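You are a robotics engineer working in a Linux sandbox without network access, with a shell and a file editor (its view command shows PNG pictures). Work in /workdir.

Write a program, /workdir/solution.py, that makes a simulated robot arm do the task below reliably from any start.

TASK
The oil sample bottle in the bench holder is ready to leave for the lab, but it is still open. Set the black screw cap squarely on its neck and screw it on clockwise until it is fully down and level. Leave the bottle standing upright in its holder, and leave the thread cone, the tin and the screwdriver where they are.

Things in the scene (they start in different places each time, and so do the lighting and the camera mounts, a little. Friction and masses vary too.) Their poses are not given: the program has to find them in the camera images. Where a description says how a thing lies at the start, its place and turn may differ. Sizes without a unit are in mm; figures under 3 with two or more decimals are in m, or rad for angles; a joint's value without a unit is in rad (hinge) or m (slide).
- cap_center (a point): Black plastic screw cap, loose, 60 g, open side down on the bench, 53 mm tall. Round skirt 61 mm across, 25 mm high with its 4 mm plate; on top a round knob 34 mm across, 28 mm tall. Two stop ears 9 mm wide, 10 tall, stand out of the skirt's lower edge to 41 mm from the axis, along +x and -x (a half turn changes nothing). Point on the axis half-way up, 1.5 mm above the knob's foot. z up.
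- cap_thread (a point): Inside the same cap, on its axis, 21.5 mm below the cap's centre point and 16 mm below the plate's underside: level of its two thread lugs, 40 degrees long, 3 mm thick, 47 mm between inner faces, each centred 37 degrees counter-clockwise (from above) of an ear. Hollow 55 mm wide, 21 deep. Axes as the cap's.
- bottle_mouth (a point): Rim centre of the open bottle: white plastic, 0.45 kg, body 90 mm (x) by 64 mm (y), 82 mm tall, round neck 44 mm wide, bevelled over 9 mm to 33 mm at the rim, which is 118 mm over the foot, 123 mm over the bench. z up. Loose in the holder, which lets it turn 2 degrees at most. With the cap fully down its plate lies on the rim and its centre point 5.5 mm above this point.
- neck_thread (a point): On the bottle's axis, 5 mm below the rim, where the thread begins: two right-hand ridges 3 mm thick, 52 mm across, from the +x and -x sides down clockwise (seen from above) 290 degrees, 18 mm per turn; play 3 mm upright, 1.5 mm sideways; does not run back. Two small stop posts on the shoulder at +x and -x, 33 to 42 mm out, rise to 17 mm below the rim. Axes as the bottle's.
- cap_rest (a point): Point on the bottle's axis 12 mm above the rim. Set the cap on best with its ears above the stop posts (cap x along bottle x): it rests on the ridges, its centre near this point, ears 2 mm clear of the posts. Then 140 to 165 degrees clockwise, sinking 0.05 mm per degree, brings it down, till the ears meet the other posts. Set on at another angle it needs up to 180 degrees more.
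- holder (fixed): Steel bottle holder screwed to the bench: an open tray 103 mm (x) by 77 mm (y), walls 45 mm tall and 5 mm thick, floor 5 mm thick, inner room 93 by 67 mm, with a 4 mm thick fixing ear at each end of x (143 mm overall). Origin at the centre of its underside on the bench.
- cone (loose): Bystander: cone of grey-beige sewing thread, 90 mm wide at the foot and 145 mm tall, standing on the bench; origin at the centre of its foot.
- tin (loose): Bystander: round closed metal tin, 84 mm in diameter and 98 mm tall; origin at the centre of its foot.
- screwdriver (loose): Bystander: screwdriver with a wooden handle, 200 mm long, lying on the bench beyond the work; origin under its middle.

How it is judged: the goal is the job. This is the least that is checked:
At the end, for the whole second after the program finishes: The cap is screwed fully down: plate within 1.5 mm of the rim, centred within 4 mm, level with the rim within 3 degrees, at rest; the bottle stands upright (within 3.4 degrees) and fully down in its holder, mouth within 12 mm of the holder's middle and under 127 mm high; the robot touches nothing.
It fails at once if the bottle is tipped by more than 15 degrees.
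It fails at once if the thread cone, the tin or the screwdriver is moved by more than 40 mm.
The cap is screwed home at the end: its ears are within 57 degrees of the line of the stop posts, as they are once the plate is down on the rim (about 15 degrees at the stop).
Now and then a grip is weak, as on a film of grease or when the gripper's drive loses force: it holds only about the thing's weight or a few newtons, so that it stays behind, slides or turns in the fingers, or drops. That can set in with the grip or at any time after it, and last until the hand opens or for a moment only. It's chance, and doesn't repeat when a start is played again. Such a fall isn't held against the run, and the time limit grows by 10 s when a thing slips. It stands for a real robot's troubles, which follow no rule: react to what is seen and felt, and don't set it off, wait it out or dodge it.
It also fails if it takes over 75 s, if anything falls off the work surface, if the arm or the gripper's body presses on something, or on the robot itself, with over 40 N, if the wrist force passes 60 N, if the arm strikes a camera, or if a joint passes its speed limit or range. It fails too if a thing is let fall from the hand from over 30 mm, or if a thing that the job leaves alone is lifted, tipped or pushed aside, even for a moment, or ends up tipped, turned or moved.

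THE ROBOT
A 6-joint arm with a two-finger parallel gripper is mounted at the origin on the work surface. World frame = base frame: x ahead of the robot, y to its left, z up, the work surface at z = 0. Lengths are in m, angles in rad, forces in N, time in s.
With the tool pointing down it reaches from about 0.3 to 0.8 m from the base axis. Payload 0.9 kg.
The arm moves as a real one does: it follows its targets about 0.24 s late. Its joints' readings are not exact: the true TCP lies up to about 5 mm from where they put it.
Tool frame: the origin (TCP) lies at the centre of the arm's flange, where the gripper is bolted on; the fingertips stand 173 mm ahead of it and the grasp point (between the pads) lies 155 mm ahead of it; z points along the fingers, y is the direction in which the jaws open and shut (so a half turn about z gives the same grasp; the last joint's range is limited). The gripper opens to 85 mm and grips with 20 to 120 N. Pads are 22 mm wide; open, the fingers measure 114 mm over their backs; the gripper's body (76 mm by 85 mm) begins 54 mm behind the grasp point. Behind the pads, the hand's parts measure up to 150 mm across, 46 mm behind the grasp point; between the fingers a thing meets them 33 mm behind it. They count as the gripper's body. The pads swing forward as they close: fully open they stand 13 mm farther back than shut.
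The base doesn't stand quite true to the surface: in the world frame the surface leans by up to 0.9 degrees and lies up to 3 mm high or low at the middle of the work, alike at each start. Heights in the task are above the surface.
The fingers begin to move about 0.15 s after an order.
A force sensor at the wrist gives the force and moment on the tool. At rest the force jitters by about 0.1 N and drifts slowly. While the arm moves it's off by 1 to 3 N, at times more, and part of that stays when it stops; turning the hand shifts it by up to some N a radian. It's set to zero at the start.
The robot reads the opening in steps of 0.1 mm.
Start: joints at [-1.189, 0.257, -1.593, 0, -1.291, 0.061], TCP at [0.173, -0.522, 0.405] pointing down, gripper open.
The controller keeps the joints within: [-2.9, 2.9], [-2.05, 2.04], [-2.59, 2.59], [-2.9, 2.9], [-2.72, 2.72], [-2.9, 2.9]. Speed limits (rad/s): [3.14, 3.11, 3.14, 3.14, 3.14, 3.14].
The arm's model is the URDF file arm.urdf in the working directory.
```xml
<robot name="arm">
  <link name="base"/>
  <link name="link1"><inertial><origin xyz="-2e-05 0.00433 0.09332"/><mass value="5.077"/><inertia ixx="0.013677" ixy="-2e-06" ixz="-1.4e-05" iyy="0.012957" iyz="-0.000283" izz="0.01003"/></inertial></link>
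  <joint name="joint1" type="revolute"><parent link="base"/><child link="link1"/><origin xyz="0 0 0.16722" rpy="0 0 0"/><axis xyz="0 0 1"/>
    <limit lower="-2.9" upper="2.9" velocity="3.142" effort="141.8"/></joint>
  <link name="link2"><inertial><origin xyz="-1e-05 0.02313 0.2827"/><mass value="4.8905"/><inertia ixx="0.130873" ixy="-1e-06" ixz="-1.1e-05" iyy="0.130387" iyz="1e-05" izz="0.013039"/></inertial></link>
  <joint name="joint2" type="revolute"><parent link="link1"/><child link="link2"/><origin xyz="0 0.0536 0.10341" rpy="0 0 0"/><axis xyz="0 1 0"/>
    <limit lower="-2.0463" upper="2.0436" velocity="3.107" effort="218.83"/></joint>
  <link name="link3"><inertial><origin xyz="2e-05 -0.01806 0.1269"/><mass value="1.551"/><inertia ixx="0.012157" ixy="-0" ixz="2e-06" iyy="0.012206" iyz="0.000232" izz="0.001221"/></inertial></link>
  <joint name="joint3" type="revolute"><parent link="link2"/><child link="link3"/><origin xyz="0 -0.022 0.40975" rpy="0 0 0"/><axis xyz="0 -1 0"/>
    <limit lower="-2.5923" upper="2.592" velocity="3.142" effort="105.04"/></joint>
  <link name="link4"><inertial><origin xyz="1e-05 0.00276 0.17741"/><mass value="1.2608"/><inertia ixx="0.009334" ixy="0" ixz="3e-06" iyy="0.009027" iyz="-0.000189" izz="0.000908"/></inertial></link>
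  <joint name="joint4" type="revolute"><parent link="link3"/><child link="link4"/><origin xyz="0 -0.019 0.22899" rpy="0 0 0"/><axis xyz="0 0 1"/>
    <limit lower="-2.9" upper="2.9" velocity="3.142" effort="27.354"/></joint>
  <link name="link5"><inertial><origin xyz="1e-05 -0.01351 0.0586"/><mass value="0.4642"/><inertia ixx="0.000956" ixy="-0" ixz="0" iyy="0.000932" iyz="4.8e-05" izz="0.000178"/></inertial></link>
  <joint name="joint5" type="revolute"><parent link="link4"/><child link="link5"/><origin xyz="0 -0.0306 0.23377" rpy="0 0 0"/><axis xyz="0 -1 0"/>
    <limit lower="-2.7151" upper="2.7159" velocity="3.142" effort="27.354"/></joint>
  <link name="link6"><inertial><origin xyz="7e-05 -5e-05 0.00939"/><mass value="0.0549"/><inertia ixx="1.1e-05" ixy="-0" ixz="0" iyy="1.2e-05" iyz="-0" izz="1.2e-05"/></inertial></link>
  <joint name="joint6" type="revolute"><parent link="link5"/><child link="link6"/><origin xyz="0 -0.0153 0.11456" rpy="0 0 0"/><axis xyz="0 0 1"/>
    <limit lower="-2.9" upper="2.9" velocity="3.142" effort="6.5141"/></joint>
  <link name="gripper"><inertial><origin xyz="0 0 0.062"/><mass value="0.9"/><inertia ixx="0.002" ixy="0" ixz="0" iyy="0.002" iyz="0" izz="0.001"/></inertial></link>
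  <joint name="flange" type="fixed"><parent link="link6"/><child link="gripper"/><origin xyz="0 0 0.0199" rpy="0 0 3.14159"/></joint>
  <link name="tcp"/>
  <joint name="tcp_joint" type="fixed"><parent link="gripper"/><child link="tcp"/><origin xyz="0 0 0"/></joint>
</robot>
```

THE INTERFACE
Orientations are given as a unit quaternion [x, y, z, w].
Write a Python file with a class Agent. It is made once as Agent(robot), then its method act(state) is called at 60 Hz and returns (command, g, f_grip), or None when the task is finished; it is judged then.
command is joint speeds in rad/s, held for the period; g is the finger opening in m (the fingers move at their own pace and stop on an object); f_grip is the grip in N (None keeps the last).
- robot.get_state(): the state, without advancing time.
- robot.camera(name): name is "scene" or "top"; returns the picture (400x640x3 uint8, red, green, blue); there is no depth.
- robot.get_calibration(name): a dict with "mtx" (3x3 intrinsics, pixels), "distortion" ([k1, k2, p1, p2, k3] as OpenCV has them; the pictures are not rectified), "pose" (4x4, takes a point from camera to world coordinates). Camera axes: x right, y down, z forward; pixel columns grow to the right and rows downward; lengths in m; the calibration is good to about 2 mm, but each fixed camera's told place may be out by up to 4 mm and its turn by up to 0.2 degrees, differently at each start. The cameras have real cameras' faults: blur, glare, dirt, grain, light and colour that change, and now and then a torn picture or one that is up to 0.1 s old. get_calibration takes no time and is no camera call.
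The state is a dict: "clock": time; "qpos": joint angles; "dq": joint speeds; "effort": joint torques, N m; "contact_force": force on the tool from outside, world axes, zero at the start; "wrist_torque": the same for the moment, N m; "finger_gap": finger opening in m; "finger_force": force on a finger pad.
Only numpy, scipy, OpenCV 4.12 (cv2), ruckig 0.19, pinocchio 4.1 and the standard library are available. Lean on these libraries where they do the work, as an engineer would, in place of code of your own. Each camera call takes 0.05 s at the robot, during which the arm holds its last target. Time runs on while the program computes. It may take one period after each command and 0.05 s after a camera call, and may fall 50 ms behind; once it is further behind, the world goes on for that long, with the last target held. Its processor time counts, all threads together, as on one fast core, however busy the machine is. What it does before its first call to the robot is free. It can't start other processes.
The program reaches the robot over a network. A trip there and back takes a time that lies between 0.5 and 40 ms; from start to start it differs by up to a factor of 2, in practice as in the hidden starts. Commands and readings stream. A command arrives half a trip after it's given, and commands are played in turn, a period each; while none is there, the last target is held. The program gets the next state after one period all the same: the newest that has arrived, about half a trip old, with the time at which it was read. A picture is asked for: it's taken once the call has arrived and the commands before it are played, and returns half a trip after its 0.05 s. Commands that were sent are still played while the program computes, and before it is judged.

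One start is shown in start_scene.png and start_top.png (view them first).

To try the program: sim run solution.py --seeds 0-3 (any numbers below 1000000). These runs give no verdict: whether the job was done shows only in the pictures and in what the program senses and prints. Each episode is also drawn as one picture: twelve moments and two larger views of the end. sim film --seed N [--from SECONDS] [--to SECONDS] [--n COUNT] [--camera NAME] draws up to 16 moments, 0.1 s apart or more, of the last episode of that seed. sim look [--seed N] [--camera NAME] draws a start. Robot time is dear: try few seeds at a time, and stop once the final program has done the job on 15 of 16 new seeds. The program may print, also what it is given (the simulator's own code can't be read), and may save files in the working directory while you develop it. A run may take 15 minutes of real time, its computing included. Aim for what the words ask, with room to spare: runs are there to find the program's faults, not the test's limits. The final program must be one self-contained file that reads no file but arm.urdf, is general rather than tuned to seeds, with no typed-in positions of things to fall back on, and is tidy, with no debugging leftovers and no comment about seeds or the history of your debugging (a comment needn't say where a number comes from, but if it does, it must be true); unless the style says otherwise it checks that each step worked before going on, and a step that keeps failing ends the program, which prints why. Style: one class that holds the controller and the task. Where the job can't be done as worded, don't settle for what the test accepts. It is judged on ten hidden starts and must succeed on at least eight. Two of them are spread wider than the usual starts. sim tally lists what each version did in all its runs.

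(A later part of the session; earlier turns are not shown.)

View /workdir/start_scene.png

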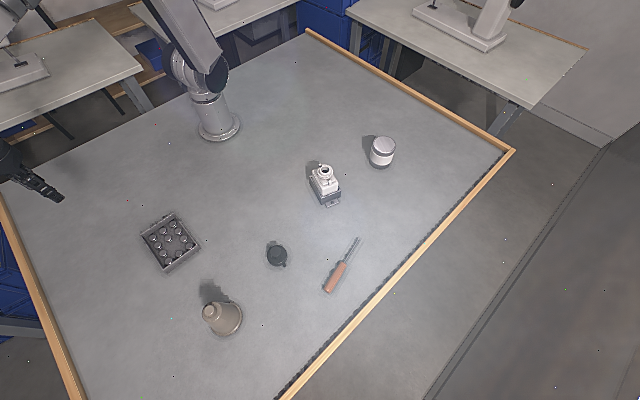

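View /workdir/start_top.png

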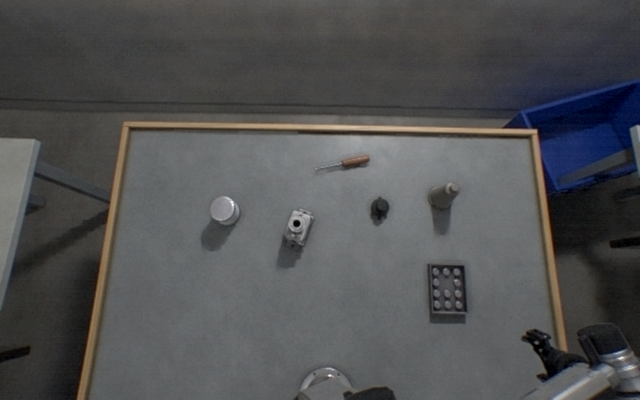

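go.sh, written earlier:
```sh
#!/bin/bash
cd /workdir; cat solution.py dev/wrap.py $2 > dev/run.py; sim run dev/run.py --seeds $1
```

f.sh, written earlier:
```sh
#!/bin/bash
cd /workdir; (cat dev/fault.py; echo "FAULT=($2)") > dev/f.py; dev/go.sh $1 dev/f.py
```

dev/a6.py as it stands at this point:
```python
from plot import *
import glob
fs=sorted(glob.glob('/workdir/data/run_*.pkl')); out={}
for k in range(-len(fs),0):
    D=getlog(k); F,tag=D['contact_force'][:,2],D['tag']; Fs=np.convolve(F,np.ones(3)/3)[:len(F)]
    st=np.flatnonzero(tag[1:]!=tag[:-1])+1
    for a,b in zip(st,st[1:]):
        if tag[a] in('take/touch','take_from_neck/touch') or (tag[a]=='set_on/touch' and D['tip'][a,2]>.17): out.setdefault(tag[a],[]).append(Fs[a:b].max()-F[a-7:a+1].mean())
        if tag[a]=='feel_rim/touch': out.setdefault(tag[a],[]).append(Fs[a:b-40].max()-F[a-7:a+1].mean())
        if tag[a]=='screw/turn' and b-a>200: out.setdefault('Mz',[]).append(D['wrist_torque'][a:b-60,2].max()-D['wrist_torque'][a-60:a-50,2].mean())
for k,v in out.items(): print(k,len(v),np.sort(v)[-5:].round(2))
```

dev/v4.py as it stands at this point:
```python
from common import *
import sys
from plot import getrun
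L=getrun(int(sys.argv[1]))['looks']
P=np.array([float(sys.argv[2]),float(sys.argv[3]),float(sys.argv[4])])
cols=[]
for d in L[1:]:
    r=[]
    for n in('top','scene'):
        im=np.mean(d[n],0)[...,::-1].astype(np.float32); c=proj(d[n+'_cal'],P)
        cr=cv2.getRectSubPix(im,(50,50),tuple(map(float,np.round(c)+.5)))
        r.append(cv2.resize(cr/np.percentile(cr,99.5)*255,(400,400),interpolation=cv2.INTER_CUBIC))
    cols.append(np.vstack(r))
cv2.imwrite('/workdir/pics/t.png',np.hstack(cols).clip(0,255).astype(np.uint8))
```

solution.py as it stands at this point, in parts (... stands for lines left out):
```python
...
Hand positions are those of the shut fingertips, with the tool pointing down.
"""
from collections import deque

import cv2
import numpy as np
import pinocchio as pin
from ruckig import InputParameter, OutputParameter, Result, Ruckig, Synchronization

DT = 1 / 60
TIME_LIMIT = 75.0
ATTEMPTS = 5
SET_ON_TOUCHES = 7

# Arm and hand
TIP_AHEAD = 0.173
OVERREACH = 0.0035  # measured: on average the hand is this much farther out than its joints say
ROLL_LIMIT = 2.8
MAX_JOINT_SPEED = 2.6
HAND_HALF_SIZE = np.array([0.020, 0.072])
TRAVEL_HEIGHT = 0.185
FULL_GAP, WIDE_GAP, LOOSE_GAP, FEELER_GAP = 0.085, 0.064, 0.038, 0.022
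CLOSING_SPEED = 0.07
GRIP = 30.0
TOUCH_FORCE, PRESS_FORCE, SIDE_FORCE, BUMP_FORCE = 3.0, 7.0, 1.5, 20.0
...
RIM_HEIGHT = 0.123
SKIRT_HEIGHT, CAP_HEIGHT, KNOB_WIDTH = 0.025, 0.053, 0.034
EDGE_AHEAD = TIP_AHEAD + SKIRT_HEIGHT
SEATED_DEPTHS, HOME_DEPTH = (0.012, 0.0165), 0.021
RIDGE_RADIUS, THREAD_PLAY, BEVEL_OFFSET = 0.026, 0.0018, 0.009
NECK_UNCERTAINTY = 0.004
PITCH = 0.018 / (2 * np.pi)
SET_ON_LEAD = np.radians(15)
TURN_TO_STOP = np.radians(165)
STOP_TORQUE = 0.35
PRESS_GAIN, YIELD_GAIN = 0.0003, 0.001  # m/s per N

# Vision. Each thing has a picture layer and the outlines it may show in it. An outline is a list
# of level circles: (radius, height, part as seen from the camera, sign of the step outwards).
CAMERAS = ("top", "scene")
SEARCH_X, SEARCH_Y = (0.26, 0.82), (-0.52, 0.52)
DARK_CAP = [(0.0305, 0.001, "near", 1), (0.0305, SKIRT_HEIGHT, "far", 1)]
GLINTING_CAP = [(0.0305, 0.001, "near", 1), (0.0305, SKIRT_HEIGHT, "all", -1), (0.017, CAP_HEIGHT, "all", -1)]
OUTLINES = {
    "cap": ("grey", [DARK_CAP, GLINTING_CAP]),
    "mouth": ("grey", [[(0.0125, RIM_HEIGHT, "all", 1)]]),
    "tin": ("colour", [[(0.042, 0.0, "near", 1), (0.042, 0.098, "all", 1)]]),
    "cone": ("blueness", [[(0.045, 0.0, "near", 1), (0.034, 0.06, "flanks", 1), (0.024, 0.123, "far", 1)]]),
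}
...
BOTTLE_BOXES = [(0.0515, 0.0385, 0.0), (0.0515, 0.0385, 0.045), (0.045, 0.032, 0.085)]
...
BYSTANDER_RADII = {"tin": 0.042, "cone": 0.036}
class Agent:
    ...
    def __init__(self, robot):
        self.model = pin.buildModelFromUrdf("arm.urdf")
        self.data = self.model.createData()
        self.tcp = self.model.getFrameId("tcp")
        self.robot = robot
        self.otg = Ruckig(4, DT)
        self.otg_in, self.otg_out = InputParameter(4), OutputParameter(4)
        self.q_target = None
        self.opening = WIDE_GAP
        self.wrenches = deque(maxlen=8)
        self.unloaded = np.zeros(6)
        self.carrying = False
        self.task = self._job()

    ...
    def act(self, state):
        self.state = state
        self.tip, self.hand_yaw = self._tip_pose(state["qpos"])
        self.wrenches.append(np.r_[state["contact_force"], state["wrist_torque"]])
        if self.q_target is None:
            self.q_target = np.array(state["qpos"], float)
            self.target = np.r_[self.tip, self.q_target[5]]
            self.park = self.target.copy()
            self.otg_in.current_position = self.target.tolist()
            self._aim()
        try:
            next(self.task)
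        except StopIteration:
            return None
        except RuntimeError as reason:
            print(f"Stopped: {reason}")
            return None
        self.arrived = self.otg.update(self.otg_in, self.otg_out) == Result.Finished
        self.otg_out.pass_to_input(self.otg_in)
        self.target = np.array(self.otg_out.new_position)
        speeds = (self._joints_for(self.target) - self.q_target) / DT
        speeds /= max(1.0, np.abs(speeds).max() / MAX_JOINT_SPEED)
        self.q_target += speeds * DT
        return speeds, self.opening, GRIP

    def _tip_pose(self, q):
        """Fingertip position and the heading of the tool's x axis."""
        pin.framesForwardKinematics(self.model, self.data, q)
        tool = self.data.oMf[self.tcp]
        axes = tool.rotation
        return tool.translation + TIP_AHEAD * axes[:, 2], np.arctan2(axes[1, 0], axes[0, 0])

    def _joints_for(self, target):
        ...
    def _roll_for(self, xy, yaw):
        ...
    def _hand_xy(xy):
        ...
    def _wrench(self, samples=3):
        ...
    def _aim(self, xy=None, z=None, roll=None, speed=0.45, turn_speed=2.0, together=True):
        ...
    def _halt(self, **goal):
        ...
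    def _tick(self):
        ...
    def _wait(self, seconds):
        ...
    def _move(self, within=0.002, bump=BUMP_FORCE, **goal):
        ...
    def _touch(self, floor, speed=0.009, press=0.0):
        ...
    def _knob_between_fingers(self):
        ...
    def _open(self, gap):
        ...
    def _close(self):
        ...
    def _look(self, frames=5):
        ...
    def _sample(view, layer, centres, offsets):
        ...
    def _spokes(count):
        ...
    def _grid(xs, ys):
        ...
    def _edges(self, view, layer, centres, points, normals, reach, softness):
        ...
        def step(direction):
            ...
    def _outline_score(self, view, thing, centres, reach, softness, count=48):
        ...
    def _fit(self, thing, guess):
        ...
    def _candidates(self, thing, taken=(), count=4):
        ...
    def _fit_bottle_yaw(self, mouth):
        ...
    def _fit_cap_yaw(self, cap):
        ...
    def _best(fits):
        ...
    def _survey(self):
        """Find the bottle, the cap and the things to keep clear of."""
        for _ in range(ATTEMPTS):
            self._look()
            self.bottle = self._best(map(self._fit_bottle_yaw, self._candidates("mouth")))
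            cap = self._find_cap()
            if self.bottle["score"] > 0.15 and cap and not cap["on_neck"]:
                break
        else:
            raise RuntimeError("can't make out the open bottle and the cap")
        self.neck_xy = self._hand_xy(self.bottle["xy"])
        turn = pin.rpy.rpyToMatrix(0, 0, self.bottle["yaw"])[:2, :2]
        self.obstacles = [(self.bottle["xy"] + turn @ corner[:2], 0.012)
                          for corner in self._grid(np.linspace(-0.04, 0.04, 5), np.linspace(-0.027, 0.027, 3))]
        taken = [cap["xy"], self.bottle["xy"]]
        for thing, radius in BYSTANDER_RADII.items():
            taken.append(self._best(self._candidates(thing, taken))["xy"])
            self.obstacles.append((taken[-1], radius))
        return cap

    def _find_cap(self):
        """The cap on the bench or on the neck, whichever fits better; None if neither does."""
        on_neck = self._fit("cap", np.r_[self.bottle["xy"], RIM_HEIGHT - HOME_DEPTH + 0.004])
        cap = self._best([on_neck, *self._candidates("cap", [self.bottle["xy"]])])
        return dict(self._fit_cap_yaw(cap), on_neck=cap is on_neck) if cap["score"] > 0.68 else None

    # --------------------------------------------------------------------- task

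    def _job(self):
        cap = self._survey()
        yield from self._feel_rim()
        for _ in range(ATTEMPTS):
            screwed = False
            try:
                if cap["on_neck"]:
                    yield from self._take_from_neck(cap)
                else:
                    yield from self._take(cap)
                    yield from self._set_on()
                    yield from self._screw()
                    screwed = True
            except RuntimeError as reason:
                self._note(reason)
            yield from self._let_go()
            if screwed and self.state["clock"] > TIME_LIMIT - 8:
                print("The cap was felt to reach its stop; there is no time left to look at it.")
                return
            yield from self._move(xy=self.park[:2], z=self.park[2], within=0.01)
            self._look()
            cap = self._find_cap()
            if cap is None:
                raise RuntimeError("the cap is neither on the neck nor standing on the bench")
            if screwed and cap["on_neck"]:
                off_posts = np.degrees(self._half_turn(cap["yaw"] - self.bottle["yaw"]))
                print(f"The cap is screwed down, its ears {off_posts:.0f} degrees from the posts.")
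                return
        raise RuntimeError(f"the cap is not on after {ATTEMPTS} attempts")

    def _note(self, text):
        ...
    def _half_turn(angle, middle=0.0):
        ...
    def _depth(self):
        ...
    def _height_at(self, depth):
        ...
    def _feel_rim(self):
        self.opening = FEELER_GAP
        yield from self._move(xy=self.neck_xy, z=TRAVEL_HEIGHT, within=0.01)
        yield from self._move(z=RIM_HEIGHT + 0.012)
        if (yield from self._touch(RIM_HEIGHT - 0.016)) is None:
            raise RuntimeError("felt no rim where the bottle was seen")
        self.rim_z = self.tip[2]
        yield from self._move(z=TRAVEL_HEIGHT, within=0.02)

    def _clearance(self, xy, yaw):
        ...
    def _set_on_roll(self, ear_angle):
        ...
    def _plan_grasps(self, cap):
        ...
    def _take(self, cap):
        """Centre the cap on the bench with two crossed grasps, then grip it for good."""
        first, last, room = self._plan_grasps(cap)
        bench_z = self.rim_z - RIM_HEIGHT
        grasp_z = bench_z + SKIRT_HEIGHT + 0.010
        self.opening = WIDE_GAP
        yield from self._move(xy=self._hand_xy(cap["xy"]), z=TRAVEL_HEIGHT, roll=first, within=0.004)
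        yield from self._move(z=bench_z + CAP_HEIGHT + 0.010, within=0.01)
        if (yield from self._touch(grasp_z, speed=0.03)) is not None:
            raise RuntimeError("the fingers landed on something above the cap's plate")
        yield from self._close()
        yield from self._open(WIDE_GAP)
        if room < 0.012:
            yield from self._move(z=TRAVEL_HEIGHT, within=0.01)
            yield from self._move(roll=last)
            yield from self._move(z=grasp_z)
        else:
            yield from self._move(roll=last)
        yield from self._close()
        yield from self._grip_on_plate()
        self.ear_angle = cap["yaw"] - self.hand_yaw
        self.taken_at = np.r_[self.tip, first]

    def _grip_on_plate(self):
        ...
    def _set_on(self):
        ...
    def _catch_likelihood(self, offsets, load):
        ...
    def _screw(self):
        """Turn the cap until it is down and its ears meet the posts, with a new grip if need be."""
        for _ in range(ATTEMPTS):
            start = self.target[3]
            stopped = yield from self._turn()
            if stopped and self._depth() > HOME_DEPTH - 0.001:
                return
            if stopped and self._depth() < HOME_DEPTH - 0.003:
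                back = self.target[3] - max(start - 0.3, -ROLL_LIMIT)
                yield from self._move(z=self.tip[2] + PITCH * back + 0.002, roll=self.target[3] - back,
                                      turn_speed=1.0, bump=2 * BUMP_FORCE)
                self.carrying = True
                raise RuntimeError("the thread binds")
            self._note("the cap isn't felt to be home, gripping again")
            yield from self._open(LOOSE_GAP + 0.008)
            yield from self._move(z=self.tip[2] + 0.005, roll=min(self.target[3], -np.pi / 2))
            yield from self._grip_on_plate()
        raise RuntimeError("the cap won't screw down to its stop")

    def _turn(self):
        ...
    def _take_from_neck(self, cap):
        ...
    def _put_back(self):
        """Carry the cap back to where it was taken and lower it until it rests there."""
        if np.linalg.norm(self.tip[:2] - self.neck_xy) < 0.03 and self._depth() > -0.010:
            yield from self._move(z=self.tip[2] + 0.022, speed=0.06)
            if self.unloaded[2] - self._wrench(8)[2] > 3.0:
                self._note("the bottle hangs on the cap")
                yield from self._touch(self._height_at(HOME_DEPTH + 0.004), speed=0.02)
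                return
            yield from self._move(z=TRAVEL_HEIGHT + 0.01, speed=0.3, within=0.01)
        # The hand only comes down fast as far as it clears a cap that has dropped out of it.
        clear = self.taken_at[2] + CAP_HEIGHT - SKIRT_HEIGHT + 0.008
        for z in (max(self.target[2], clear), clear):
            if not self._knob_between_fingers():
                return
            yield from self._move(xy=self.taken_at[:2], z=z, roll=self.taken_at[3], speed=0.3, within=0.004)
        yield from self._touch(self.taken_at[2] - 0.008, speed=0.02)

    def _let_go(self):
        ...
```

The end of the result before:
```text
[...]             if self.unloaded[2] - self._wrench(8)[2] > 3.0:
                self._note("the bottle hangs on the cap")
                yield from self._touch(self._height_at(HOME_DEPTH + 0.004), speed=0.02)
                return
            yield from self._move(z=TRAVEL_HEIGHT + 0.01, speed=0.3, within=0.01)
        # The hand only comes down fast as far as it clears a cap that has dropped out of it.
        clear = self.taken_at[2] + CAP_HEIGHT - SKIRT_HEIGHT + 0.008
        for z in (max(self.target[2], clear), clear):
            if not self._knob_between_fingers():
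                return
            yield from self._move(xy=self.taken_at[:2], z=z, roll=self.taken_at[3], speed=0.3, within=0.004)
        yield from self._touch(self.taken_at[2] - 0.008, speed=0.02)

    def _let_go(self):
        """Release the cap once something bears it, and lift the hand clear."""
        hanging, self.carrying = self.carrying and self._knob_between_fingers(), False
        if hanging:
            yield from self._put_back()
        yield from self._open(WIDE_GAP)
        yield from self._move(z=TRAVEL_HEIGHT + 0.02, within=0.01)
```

```bash
cd /workdir; python3 - <<'E'
s=open('solution.py').read()
def R(a,b):
    global s
    assert s.count(a)==1,(s.count(a),a)
    s=s.replace(a,b)
def between(a,b,new):
    global s
    i=s.index(a); j=s.index(b,i) if b else len(s)
    s=s[:i]+new+s[j:]
R("""            yield from self._move(z=self.tip[2] + 0.005, roll=min(self.target[3], -np.pi / 2))
""","""            yield from self._move(z=self.tip[2] + 0.006)
            yield from self._move(roll=min(self.target[3], -np.pi / 2))
""")
between("        if np.linalg.norm(self.tip[:2] - self.neck_xy) < 0.03","        # The hand only",'''        over_neck = np.linalg.norm(self.tip[:2] - self.neck_xy) < 0.03
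        if over_neck and self._depth() > -0.010:
            yield from self._move(z=self.tip[2] + 0.022, speed=0.06)
            if self.unloaded[2] - self._wrench(8)[2] > HANGING_FORCE:
                self._note("the bottle hangs on the cap")
                yield from self._touch(self._height_at(HOME_DEPTH + 0.004), speed=0.02)
                return
        if over_neck:
            yield from self._move(z=TRAVEL_HEIGHT + 0.01, speed=0.3, within=0.01)
''')
R("STOP_TORQUE = 0.35","STOP_TORQUE, HANGING_FORCE = 0.35, 3.0")
between("            if screwed and self.state","    def _note",'''            if screwed:
                yield from self._confirm()
                return
            cap = yield from self._look_for_cap()
        raise RuntimeError(f"the cap is not on after {ATTEMPTS} attempts")

    def _look_for_cap(self):
        """Take the arm out of the cameras' way and find the cap again."""
        yield from self._move(xy=self.park[:2], z=self.park[2], within=0.01)
        self._look()
        cap = self._find_cap()
        if cap is None:
            raise RuntimeError("can't make out the cap on the neck or on the bench")
        return cap

    def _confirm(self):
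        """Check by sight, if time allows, what was felt: the cap on the neck, its ears at the posts."""
        if self.state["clock"] > TIME_LIMIT - 8:
            self._note("no time left to look at the cap")
            return
        cap = yield from self._look_for_cap()
        off_posts = np.degrees(self._half_turn(cap["yaw"] - self.bottle["yaw"]))
        if not cap["on_neck"] or abs(off_posts) > 45:
            raise RuntimeError("the cap was felt to be home but doesn't look it")
        self._note(f"done: the cap is on the neck, its ears {off_posts:.0f} degrees from the posts")

''')
R("""HOME_DEPTH - 0.001:
                return""","""HOME_DEPTH - 0.001:
                self._note(f"the cap is at its stop, {self._depth() * 1e3:.1f} mm down over the neck")
                return""")
R("bench_z + CAP_HEIGHT + 0.010, within","bench_z + CAP_HEIGHT + 0.022, within")
R('> 0.15 and cap','> MIN_BOTTLE_SCORE and cap')
R('        return dict(self._fit_cap_yaw(cap), on_neck=cap is on_neck) if cap["score"] > 0.68 else None','''        if cap["score"] < MIN_CAP_SCORE:
            return None
        return dict(self._fit_cap_yaw(cap), on_neck=cap is on_neck)''')
R("DARK_CAP = ","MIN_CAP_SCORE, MIN_BOTTLE_SCORE = 0.68, 0.15\nDARK_CAP = ")
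R("  # measured: on average the hand is this much farther out than its joints say","  # how much farther from the base the cameras place things than the hand finds them")
R("""        self.q_target = None
""","""        self.q_target = None  # the joint target that the commands so far add up to
""")
R("np.zeros(6)\n","np.zeros(6)  # the wrist's reading before the latest touch\n")
R('''        self.opening = FEELER_GAP
''','''        """Touch the rim with the fingertips: all later heights count from it."""
        self.opening = FEELER_GAP
''')
R('''    def _job(self):
''','''    def _job(self):
        """After a failed step the cap is put down and looked for, and the work starts afresh."""
''')
open('solution.py','w').write(s)
E
cat > dev/fuzz.py <<'E'
import sys,os; sys.path.insert(0,'/workdir'); os.chdir('/workdir')
import numpy as np, solution as S
a=S.Agent(None); rng=np.random.default_rng(0); a.target=np.array([.5,0,.1,0]); a.otg_in.current_position=a.target.tolist(); a._aim(); n=err=0
def step():
    global n,err
    n+=1
    try: r=a.otg.update(a.otg_in,a.otg_out)
    except Exception as e:
        err+=1; print(str(e)[:200]); a._aim(z=.1); return True
    if int(r)<0: err+=1; print(r)
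    a.otg_out.pass_to_input(a.otg_in); a.target=np.array(a.otg_out.new_position); return r==S.Result.Finished
for it in range(20000):
    k=rng.integers(5); t=a.target
    if k==0: a._aim(xy=rng.uniform(-.3,.6,2),z=.185,roll=rng.uniform(-2,2) if rng.random()<.5 else None,speed=rng.choice([.3,.45]))
    if k==1: a._aim(z=t[2]+rng.uniform(-.03,.03),speed=rng.choice([.009,.03,.45]))
    if k==2: a._halt(z=t[2]+rng.uniform(0,.01))
    if k==3: a._aim(xy=t[:2]+rng.normal(0,.003,2))
    if k==4:
        z,xy,end=t[2],t[:2],t[3]+3
        for i in range(rng.integers(60)):
            z-=rng.normal(4e-5,3e-5); xy=xy+rng.normal(0,1e-5,2)*(rng.random()<.2); a._aim(xy=xy,z=z,roll=end,speed=.02,turn_speed=.9 if i<30 else .35,together=False); step()
        a._aim() if rng.random()<.5 else a._halt(roll=a.target[3]-.1)
    for i in range(rng.choice([10,40,400])):
        if step(): break
print(n,err)
E
python3 dev/fuzz.py | tail -5
cat > dev/bind.py <<'E'

def f(s,st,out):
    if out is not None: return out
    if s.q_target is not None and not hasattr(s,'did') and s._tag()=='screw/turn' and s._depth()>.017: s.did=st['clock']; print('  FAULT bind')
    if st['clock']<getattr(s,'did',-9)+.1: st=dict(st,wrist_torque=st['wrist_torque']+[0,0,1])
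    return st
_Logged=Agent
class Agent(_Logged):
    def __init__(s,r): super().__init__(r); s.fault=f
E
dev/f.sh 101 "in_turn,0.0345,2,99" | grep -v "drawn\|data/"; dev/go.sh 103 dev/bind.py | grep -v "drawn\|data/"
```

```text
[ruckig] error in step 1, dof: 1 input: 
inp.synchronization = Synchronization.No
inp.current_position = [0.142926361409364, 0.3260190074798298, 0.178231092491191, -0.2400968297005424]
inp.current_ve
610004 621
seed 101: ran (36.11 s, 0.22 s of it while the program computed)
  peaks (forces smoothed over 0.04 s; joint_speed as a share of its limit): {'wrist_N': 20.86, 'joint_speed': 0.58}
  printed:
      cap (array([0.6852, 0.0767]), np.float64(0.96), 174, False) bottle [ 0.6357 -0.0322] 0.49 8
      plan [-0.524 -1.745  0.025] rim 0.1191 [[0.559, 0.395], [0.581, -0.372]]
      FAULT at 23.0
      t 21.8 turn: depth 14.1 -> 16.1, from -138 by 44 deg, stop False shift [0. 0.] plate-rim 0.1
    23.0 s: the cap isn't felt to be home, gripping again
      t 26.8 turn: depth 16.9 -> 21.5, from -90 by 127 deg, stop True shift [0. 0.] plate-rim 0.1
    31.3 s: the cap is at its stop, 21.5 mm down over the neck
      cap (array([ 0.6352, -0.0325]), np.float64(0.9), 24, True) bottle [ 0.6357 -0.0322] 0.49 8
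    34.2 s: done: the cap is on the neck, its ears 16 degrees from the posts
1 run
seed 103: ran (65.85 s, 0.32 s of it while the program computed)
  peaks (forces smoothed over 0.04 s; joint_speed as a share of its limit): {'wrist_N': 37.55, 'joint_speed': 0.6}
  printed:
      cap (array([0.41  , 0.1493]), np.float64(0.91), 153, False) bottle [ 0.534  -0.2145] 0.29 34
      plan [-0.524 -2.094  0.025] rim 0.1177 [[0.547, 0.443], [0.683, -0.423]]
      FAULT bind
      t 23.0 turn: depth 14.1 -> 17.5, from -59 by 71 deg, stop True shift [0. 0.] plate-rim 2.3
    27.2 s: the thread binds
      cap (array([0.409 , 0.1528]), np.float64(0.89), 63, False) bottle [ 0.534  -0.2145] 0.29 34
      plan [-0.524 -2.094  0.025] rim 0.1177 [[0.547, 0.443], [0.683, -0.423]]
      t 55.5 turn: depth 14.1 -> 21.7, from -150 by 187 deg, stop True shift [0. 0.] plate-rim 2.3
    61.3 s: the cap is at its stop, 21.7 mm down over the neck
      cap (array([ 0.534 , -0.2158]), np.float64(0.92), 45, True) bottle [ 0.534  -0.2145] 0.29 34
    63.9 s: done: the cap is on the neck, its ears 11 degrees from the posts
1 run
```

```bash
cd /workdir; sed -i 's/print(str(e)\[:200\]); a._aim(z=.1)/E.append((k,prev,type(e),str(e))); a.otg_in.current_velocity=[0]*4; a.otg_in.current_acceleration=[0]*4; a._aim(z=.1)/; s/^def step/E=[];k=0\ndef step/; s/k=rng.integers(5)/prev=k; k=rng.integers(5)/' dev/fuzz.py; cat >> dev/fuzz.py <<'E'
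from collections import Counter
print(Counter((int(e[0]),int(e[1]),e[3][:32]) for e in E)); print(E[0][2].__mro__)
for e in E[:3]: print(e[3])
E
python3 dev/fuzz.py | cut -c1-900
```

```text
609971 24
Counter({(4, 0, '\n[ruckig] error in step 1, dof: '): 13, (4, 3, '\n[ruckig] error in step 1, dof: '): 8, (4, 1, '\n[ruckig] error in step 1, dof: '): 3})
(<class 'ruckig.RuckigError'>, <class 'Exception'>, <class 'BaseException'>, <class 'object'>)

[ruckig] error in step 1, dof: 3 input: 
inp.synchronization = Synchronization.No
inp.current_position = [0.5282725092522769, 0.1263704504086977, 0.1837314681078261, 0.9602249065846877]
inp.current_velocity = [-2.945958391345699e-05, -0.02, -0.004721467383212791, 0.3994791666665762]
inp.current_acceleration = [-0.07557122929423454, 0, 0.009978319986554643, 7.750000000000701]
inp.target_position = [0.5282690799772805, 0.1122591538329937, 0.1836009284434575, 4.327633037371744]
inp.target_velocity = [0, 0, 0, 0]
inp.target_acceleration = [0, 0, 0, 0]
inp.max_velocity = [0.02, 0.02, 0.02, 0.9]
inp.max_acceleration = [1.2, 1.2, 1.2, 8]
inp.max_jerk = [10, 10, 10, 60]
inp.max_position = [inf, inf, inf, inf]
inp.min_position = [-inf, -inf, -inf, -inf]


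[ruckig] error in step 1, dof: 1 input: 
inp.synchronization = Synchronization.No
inp.current_position = [-0.1343522468462274, -0.2049375631397337, 0.1873270314250049, 0.8534160573472027]
inp.current_velocity = [3.340955887615245e-52, -0.0004685068486211617, -0.004133329978110331, 0.3921875000004151]
inp.current_acceleration = [0, 0.6398203943079833, 0.040778929557342, 1.750000000001979]
inp.target_position = [-0.1343522468462273, -0.1324391574114671, 0.1871756455901196, 3.44309849368975]
inp.target_velocity = [0, 0, 0, 0]
inp.target_acceleration = [0, 0, 0, 0]
inp.max_velocity = [0.02, 0.02, 0.02, 0.9]
inp.max_acceleration = [1.2, 1.2, 1.2, 8]
inp.max_jerk = [10, 10, 10, 60]
inp.max_position = [inf, inf, inf, inf]
inp.min_position = [-inf, -inf, -inf, -inf]


[ruckig] error in step 1, dof: 0 input: 
inp.synchronization = Synchronization.No
inp.current_position = [0.03076723034451025, 0.07775799528974181, 0.1727091000313162, -0.2267213724815018]
inp.current_velocity = [0.01755555555555555, 0.01836004819320383, -0.0002022023253553674, 0.5446935517329432]
inp.current_acceleration = [-0.8666666666666666, 0.1811050417186773, -0.06359281804659506, 6.529684049940458]
inp.target_position = [0.01842117970612393, 0.080800217895791, 0.1726158139830662, 2.769509055612334]
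inp.target_velocity = [0, 0, 0, 0]
inp.target_acceleration = [0, 0, 0, 0]
inp.max_velocity = [0.02, 0.02, 0.02, 0.9]
inp.max_acceleration = [1.2, 1.2, 1.2, 8]
inp.max_jerk = [10, 10, 10, 60]
inp.max_position = [inf, inf, inf, inf]
inp.min_position = [-inf, -inf, -inf, -inf]
```

```bash
cd /workdir; python3 - <<'E'
s=open('solution.py').read()
def R(a,b):
    global s
    assert s.count(a)==1,(s.count(a),a)
    s=s.replace(a,b)
R("Result, Ruckig, Sync","Result, Ruckig, RuckigError, Sync")
R("""        self.arrived = self.otg.update(self.otg_in, self.otg_out) == Result.Finished
        self.otg_out.pass_to_input(self.otg_in)
        self.target = np.array(self.otg_out.new_position)
""","""        self._advance()
""")
R("    def _tip_pose(",'''    def _advance(self):
        """Move the target one period towards the goal."""
        try:
            self.arrived = self.otg.update(self.otg_in, self.otg_out) == Result.Finished
        except RuckigError:  # numerical trouble in mid-motion: plan again from rest
            self.otg_in.current_velocity = self.otg_in.current_acceleration = [0.0] * 4
            return
        self.otg_out.pass_to_input(self.otg_in)
        self.target = np.array(self.otg_out.new_position)

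    def _tip_pose(''')
open('solution.py','w').write(s)
s=open('dev/fuzz.py').read()
a=s.index("def step"); b=s.index("for it in")
s=s[:a]+'''run=worst=0
def step():
    global n,err,run,worst
    n+=1; t=a.target; a._advance(); bad=a.target is t; err+=bad; run=run+1 if bad else 0; worst=max(worst,run); return a.arrived
'''+s[b:s.index("from collections")]+"print('longest stall',worst)\n"
open('dev/fuzz.py','w').write(s)
E
python3 dev/fuzz.py; awk 'length>112' solution.py; sim run solution.py --seeds 1000-1007
```

```text
609971 24
longest stall 1
seed 1000: ran (35.44 s, 0.26 s of it while the program computed)
  peaks (forces smoothed over 0.04 s; joint_speed as a share of its limit): {'wrist_N': 27.63, 'joint_speed': 0.6}
  printed:
    30.9 s: the cap is at its stop, 21.7 mm down over the neck
    33.6 s: done: the cap is on the neck, its ears 12 degrees from the posts
seed 1001: ran (33.26 s, 0.28 s of it while the program computed)
  peaks (forces smoothed over 0.04 s; joint_speed as a share of its limit): {'wrist_N': 20.0, 'joint_speed': 0.6}
  printed:
    28.4 s: the cap is at its stop, 21.6 mm down over the neck
    31.4 s: done: the cap is on the neck, its ears 14 degrees from the posts
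seed 1002: ran (66.75 s, 0.39 s of it while the program computed)
  peaks (forces smoothed over 0.04 s; joint_speed as a share of its limit): {'wrist_N': 20.61, 'joint_speed': 0.6}
  printed:
    16.1 s: the grip went weak
    32.1 s: the grip went weak
    62.2 s: the cap is at its stop, 21.7 mm down over the neck
    64.9 s: done: the cap is on the neck, its ears 17 degrees from the posts
seed 1003: ran (34.22 s, 0.14 s of it while the program computed)
  peaks (forces smoothed over 0.04 s; joint_speed as a share of its limit): {'wrist_N': 26.32, 'joint_speed': 0.6}
  printed:
    29.1 s: the cap is at its stop, 21.6 mm down over the neck
    32.4 s: done: the cap is on the neck, its ears 12 degrees from the posts
seed 1004: ran (37.03 s, 0.33 s of it while the program computed)
  peaks (forces smoothed over 0.04 s; joint_speed as a share of its limit): {'wrist_N': 19.66, 'joint_speed': 0.6}
  printed:
    31.9 s: the cap is at its stop, 21.5 mm down over the neck
    35.2 s: done: the cap is on the neck, its ears 16 degrees from the posts
seed 1005: ran (37.32 s, 0.2 s of it while the program computed)
  peaks (forces smoothed over 0.04 s; joint_speed as a share of its limit): {'wrist_N': 19.65, 'joint_speed': 0.6}
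  printed:
    32.0 s: the cap is at its stop, 21.4 mm down over the neck
    35.4 s: done: the cap is on the neck, its ears 16 degrees from the posts
seed 1006: ran (33.35 s, 0.38 s of it while the program computed)
  peaks (forces smoothed over 0.04 s; joint_speed as a share of its limit): {'wrist_N': 20.59, 'joint_speed': 0.6}
  printed:
    28.7 s: the cap is at its stop, 21.6 mm down over the neck
    31.5 s: done: the cap is on the neck, its ears 15 degrees from the posts
seed 1007: ran (33.01 s, 0.13 s of it while the program computed)
  peaks (forces smoothed over 0.04 s; joint_speed as a share of its limit): {'wrist_N': 29.58, 'joint_speed': 0.6}
  printed:
    28.3 s: the cap is at its stop, 21.8 mm down over the neck
    31.2 s: done: the cap is on the neck, its ears 17 degrees from the posts
seed 1000 drawn, picture: /workdir/pics/film_74_1000.png
seed 1001 drawn, picture: /workdir/pics/film_74_1001.png
seed 1002 drawn, picture: /workdir/pics/film_74_1002.png
seed 1003 drawn, picture: /workdir/pics/film_74_1003.png
seed 1004 drawn, picture: /workdir/pics/film_74_1004.png
seed 1005 drawn, picture: /workdir/pics/film_74_1005.png
seed 1006 drawn, picture: /workdir/pics/film_74_1006.png
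seed 1007 drawn, picture: /workdir/pics/film_74_1007.png
8 run
```

```bash
cd /workdir; sim run solution.py --seeds 1008-1015 | grep -v drawn; sim tally | tail -22; python3 - <<'E'
import cv2,glob,numpy as np
ims=[]
for s in range(1000,1016):
    f=glob.glob('/workdir/pics/film_*_%d.png'%s)
    if not f: print('no picture',s); ims.append(np.zeros((260,480,3),np.uint8)); continue
    im=cv2.imread(sorted(f)[-1])[675:]
    c=im[80:340,720:1130]; c=cv2.resize(c,(480,304),interpolation=cv2.INTER_CUBIC); cv2.putText(c,str(s),(5,20),0,.6,(0,255,255),2); ims.append(c)
cv2.imwrite('/workdir/pics/t.png',np.vstack([np.hstack(ims[i:i+4]) for i in range(0,16,4)]))
E
```

View /workdir/pics/t.png

```text
seed 1008: ran (36.08 s, 0.21 s of it while the program computed)
  peaks (forces smoothed over 0.04 s; joint_speed as a share of its limit): {'wrist_N': 22.82, 'joint_speed': 0.6}
  printed:
    31.2 s: the cap is at its stop, 21.8 mm down over the neck
    34.2 s: done: the cap is on the neck, its ears 18 degrees from the posts
seed 1009: ran (34.88 s, 0.45 s of it while the program computed)
  peaks (forces smoothed over 0.04 s; joint_speed as a share of its limit): {'wrist_N': 27.43, 'joint_speed': 0.6}
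  printed:
    29.6 s: the cap is at its stop, 21.7 mm down over the neck
    33.0 s: done: the cap is on the neck, its ears -4 degrees from the posts
seed 1010: ran (33.61 s, 0.33 s of it while the program computed)
  peaks (forces smoothed over 0.04 s; joint_speed as a share of its limit): {'wrist_N': 21.01, 'joint_speed': 0.6}
  printed:
    28.9 s: the cap is at its stop, 21.6 mm down over the neck
    31.7 s: done: the cap is on the neck, its ears 15 degrees from the posts
seed 1011: ran (38.18 s, 0.33 s of it while the program computed)
  peaks (forces smoothed over 0.04 s; joint_speed as a share of its limit): {'wrist_N': 28.15, 'joint_speed': 0.6}
  printed:
    33.8 s: the cap is at its stop, 21.6 mm down over the neck
    36.3 s: done: the cap is on the neck, its ears 13 degrees from the posts
seed 1012: ran (34.83 s, 0.28 s of it while the program computed)
  peaks (forces smoothed over 0.04 s; joint_speed as a share of its limit): {'wrist_N': 24.04, 'joint_speed': 0.6}
  printed:
    29.6 s: the cap is at its stop, 21.7 mm down over the neck
    33.0 s: done: the cap is on the neck, its ears 10 degrees from the posts
seed 1013: ran (37.8 s, 0.19 s of it while the program computed)
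  peaks (forces smoothed over 0.04 s; joint_speed as a share of its limit): {'wrist_N': 21.35, 'joint_speed': 0.6}
  printed:
    32.7 s: the cap is at its stop, 21.7 mm down over the neck
    36.0 s: done: the cap is on the neck, its ears 16 degrees from the posts
seed 1014: ran (36.2 s, 0.24 s of it while the program computed)
  peaks (forces smoothed over 0.04 s; joint_speed as a share of its limit): {'wrist_N': 25.36, 'joint_speed': 0.6}
  printed:
    31.8 s: the cap is at its stop, 21.7 mm down over the neck
    34.4 s: done: the cap is on the neck, its ears 14 degrees from the posts
seed 1015: ran (34.05 s, 0.19 s of it while the program computed)
  peaks (forces smoothed over 0.04 s; joint_speed as a share of its limit): {'wrist_N': 20.35, 'joint_speed': 0.59}
  printed:
    29.5 s: the cap is at its stop, 21.6 mm down over the neck
    32.2 s: done: the cap is on the neck, its ears 14 degrees from the posts
8 run
versions 1-7: 45 runs
version 8, dev/run.py: 1 runs, on seeds 10; peak wrist force 29 N, highest fall 0 mm, largest shift of a thing to be left alone 0 mm
version 9, dev/run.py: 8 runs, on seeds 20-27; peak wrist force 64 N, highest fall 1 mm, largest shift of a thing to be left alone 0 mm
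version 10, dev/run.py: 1 runs, on seeds 20; peak wrist force 31 N, highest fall 1 mm, largest shift of a thing to be left alone 0 mm
version 11, dev/run.py: 1 runs, on seeds 20; peak wrist force 30 N, highest fall 2 mm, largest shift of a thing to be left alone 0 mm
version 12, dev/run.py: 1 runs, on seeds 20; peak wrist force 40 N, highest fall 1 mm, largest shift of a thing to be left alone 0 mm
version 13, dev/run.py: 1 runs, on seeds 24; peak wrist force 25 N, highest fall 0 mm, largest shift of a thing to be left alone 0 mm
version 14, dev/run.py: 1 runs, on seeds 26; peak wrist force 25 N, highest fall 29 mm, largest shift of a thing to be left alone 0 mm
version 15, dev/run.py: 4 runs, on seeds 9,20,102,119; peak wrist force 30 N, highest fall 0 mm, largest shift of a thing to be left alone 0 mm
version 16, dev/run.py: 1 runs, on seeds 20; peak wrist force 33 N, highest fall 1 mm, largest shift of a thing to be left alone 0 mm
version 17, dev/run.py: 1 runs, on seeds 101; peak wrist force 21 N, highest fall 0 mm, largest shift of a thing to be left alone 0 mm
version 18, dev/run.py: 1 runs, on seeds 103; peak wrist force 38 N, highest fall 0 mm, largest shift of a thing to be left alone 0 mm
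version 19, solution.py as it stands: 16 runs, on seeds 1000-1015; peak wrist force 30 N, highest fall 0 mm, largest shift of a thing to be left alone 0 mm
```

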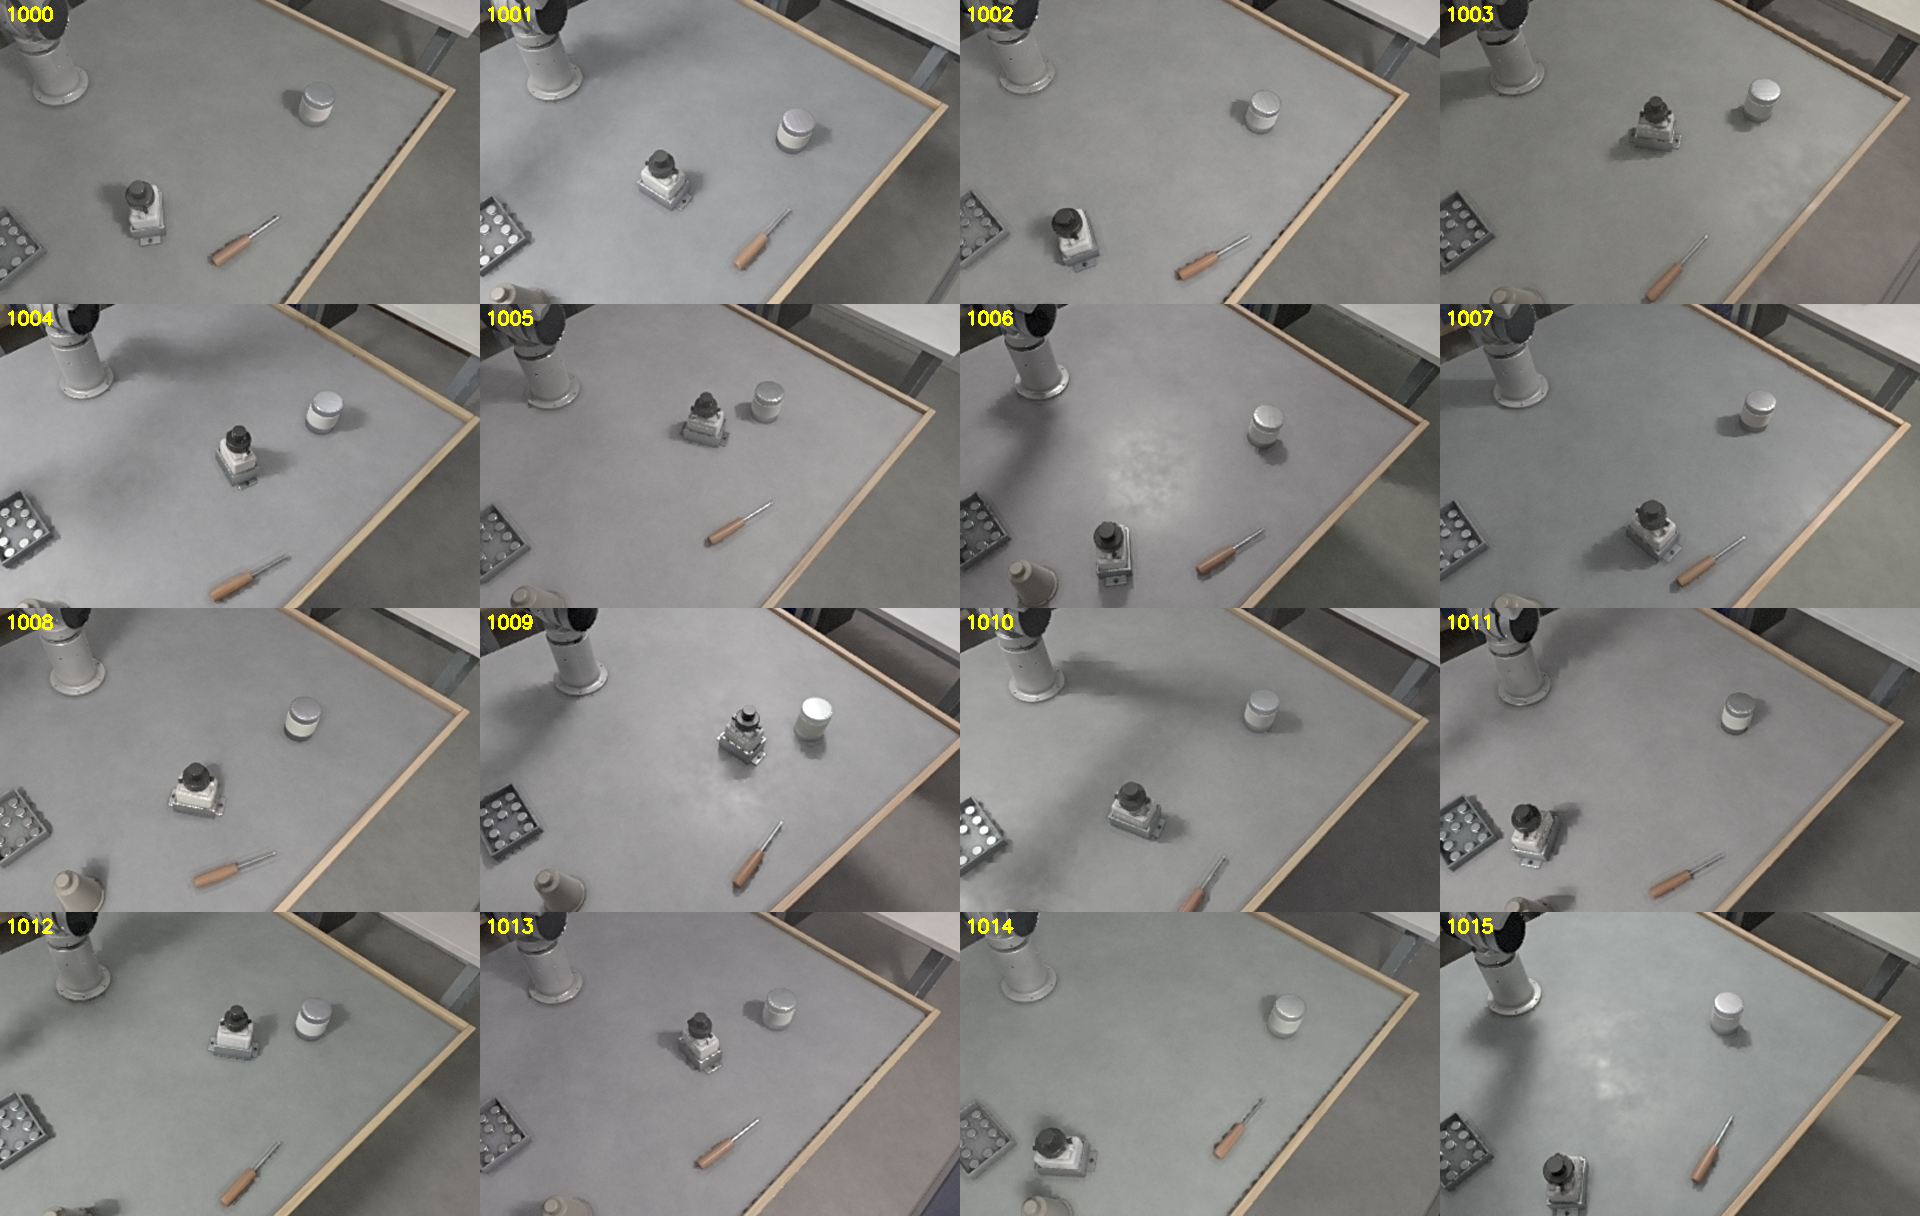

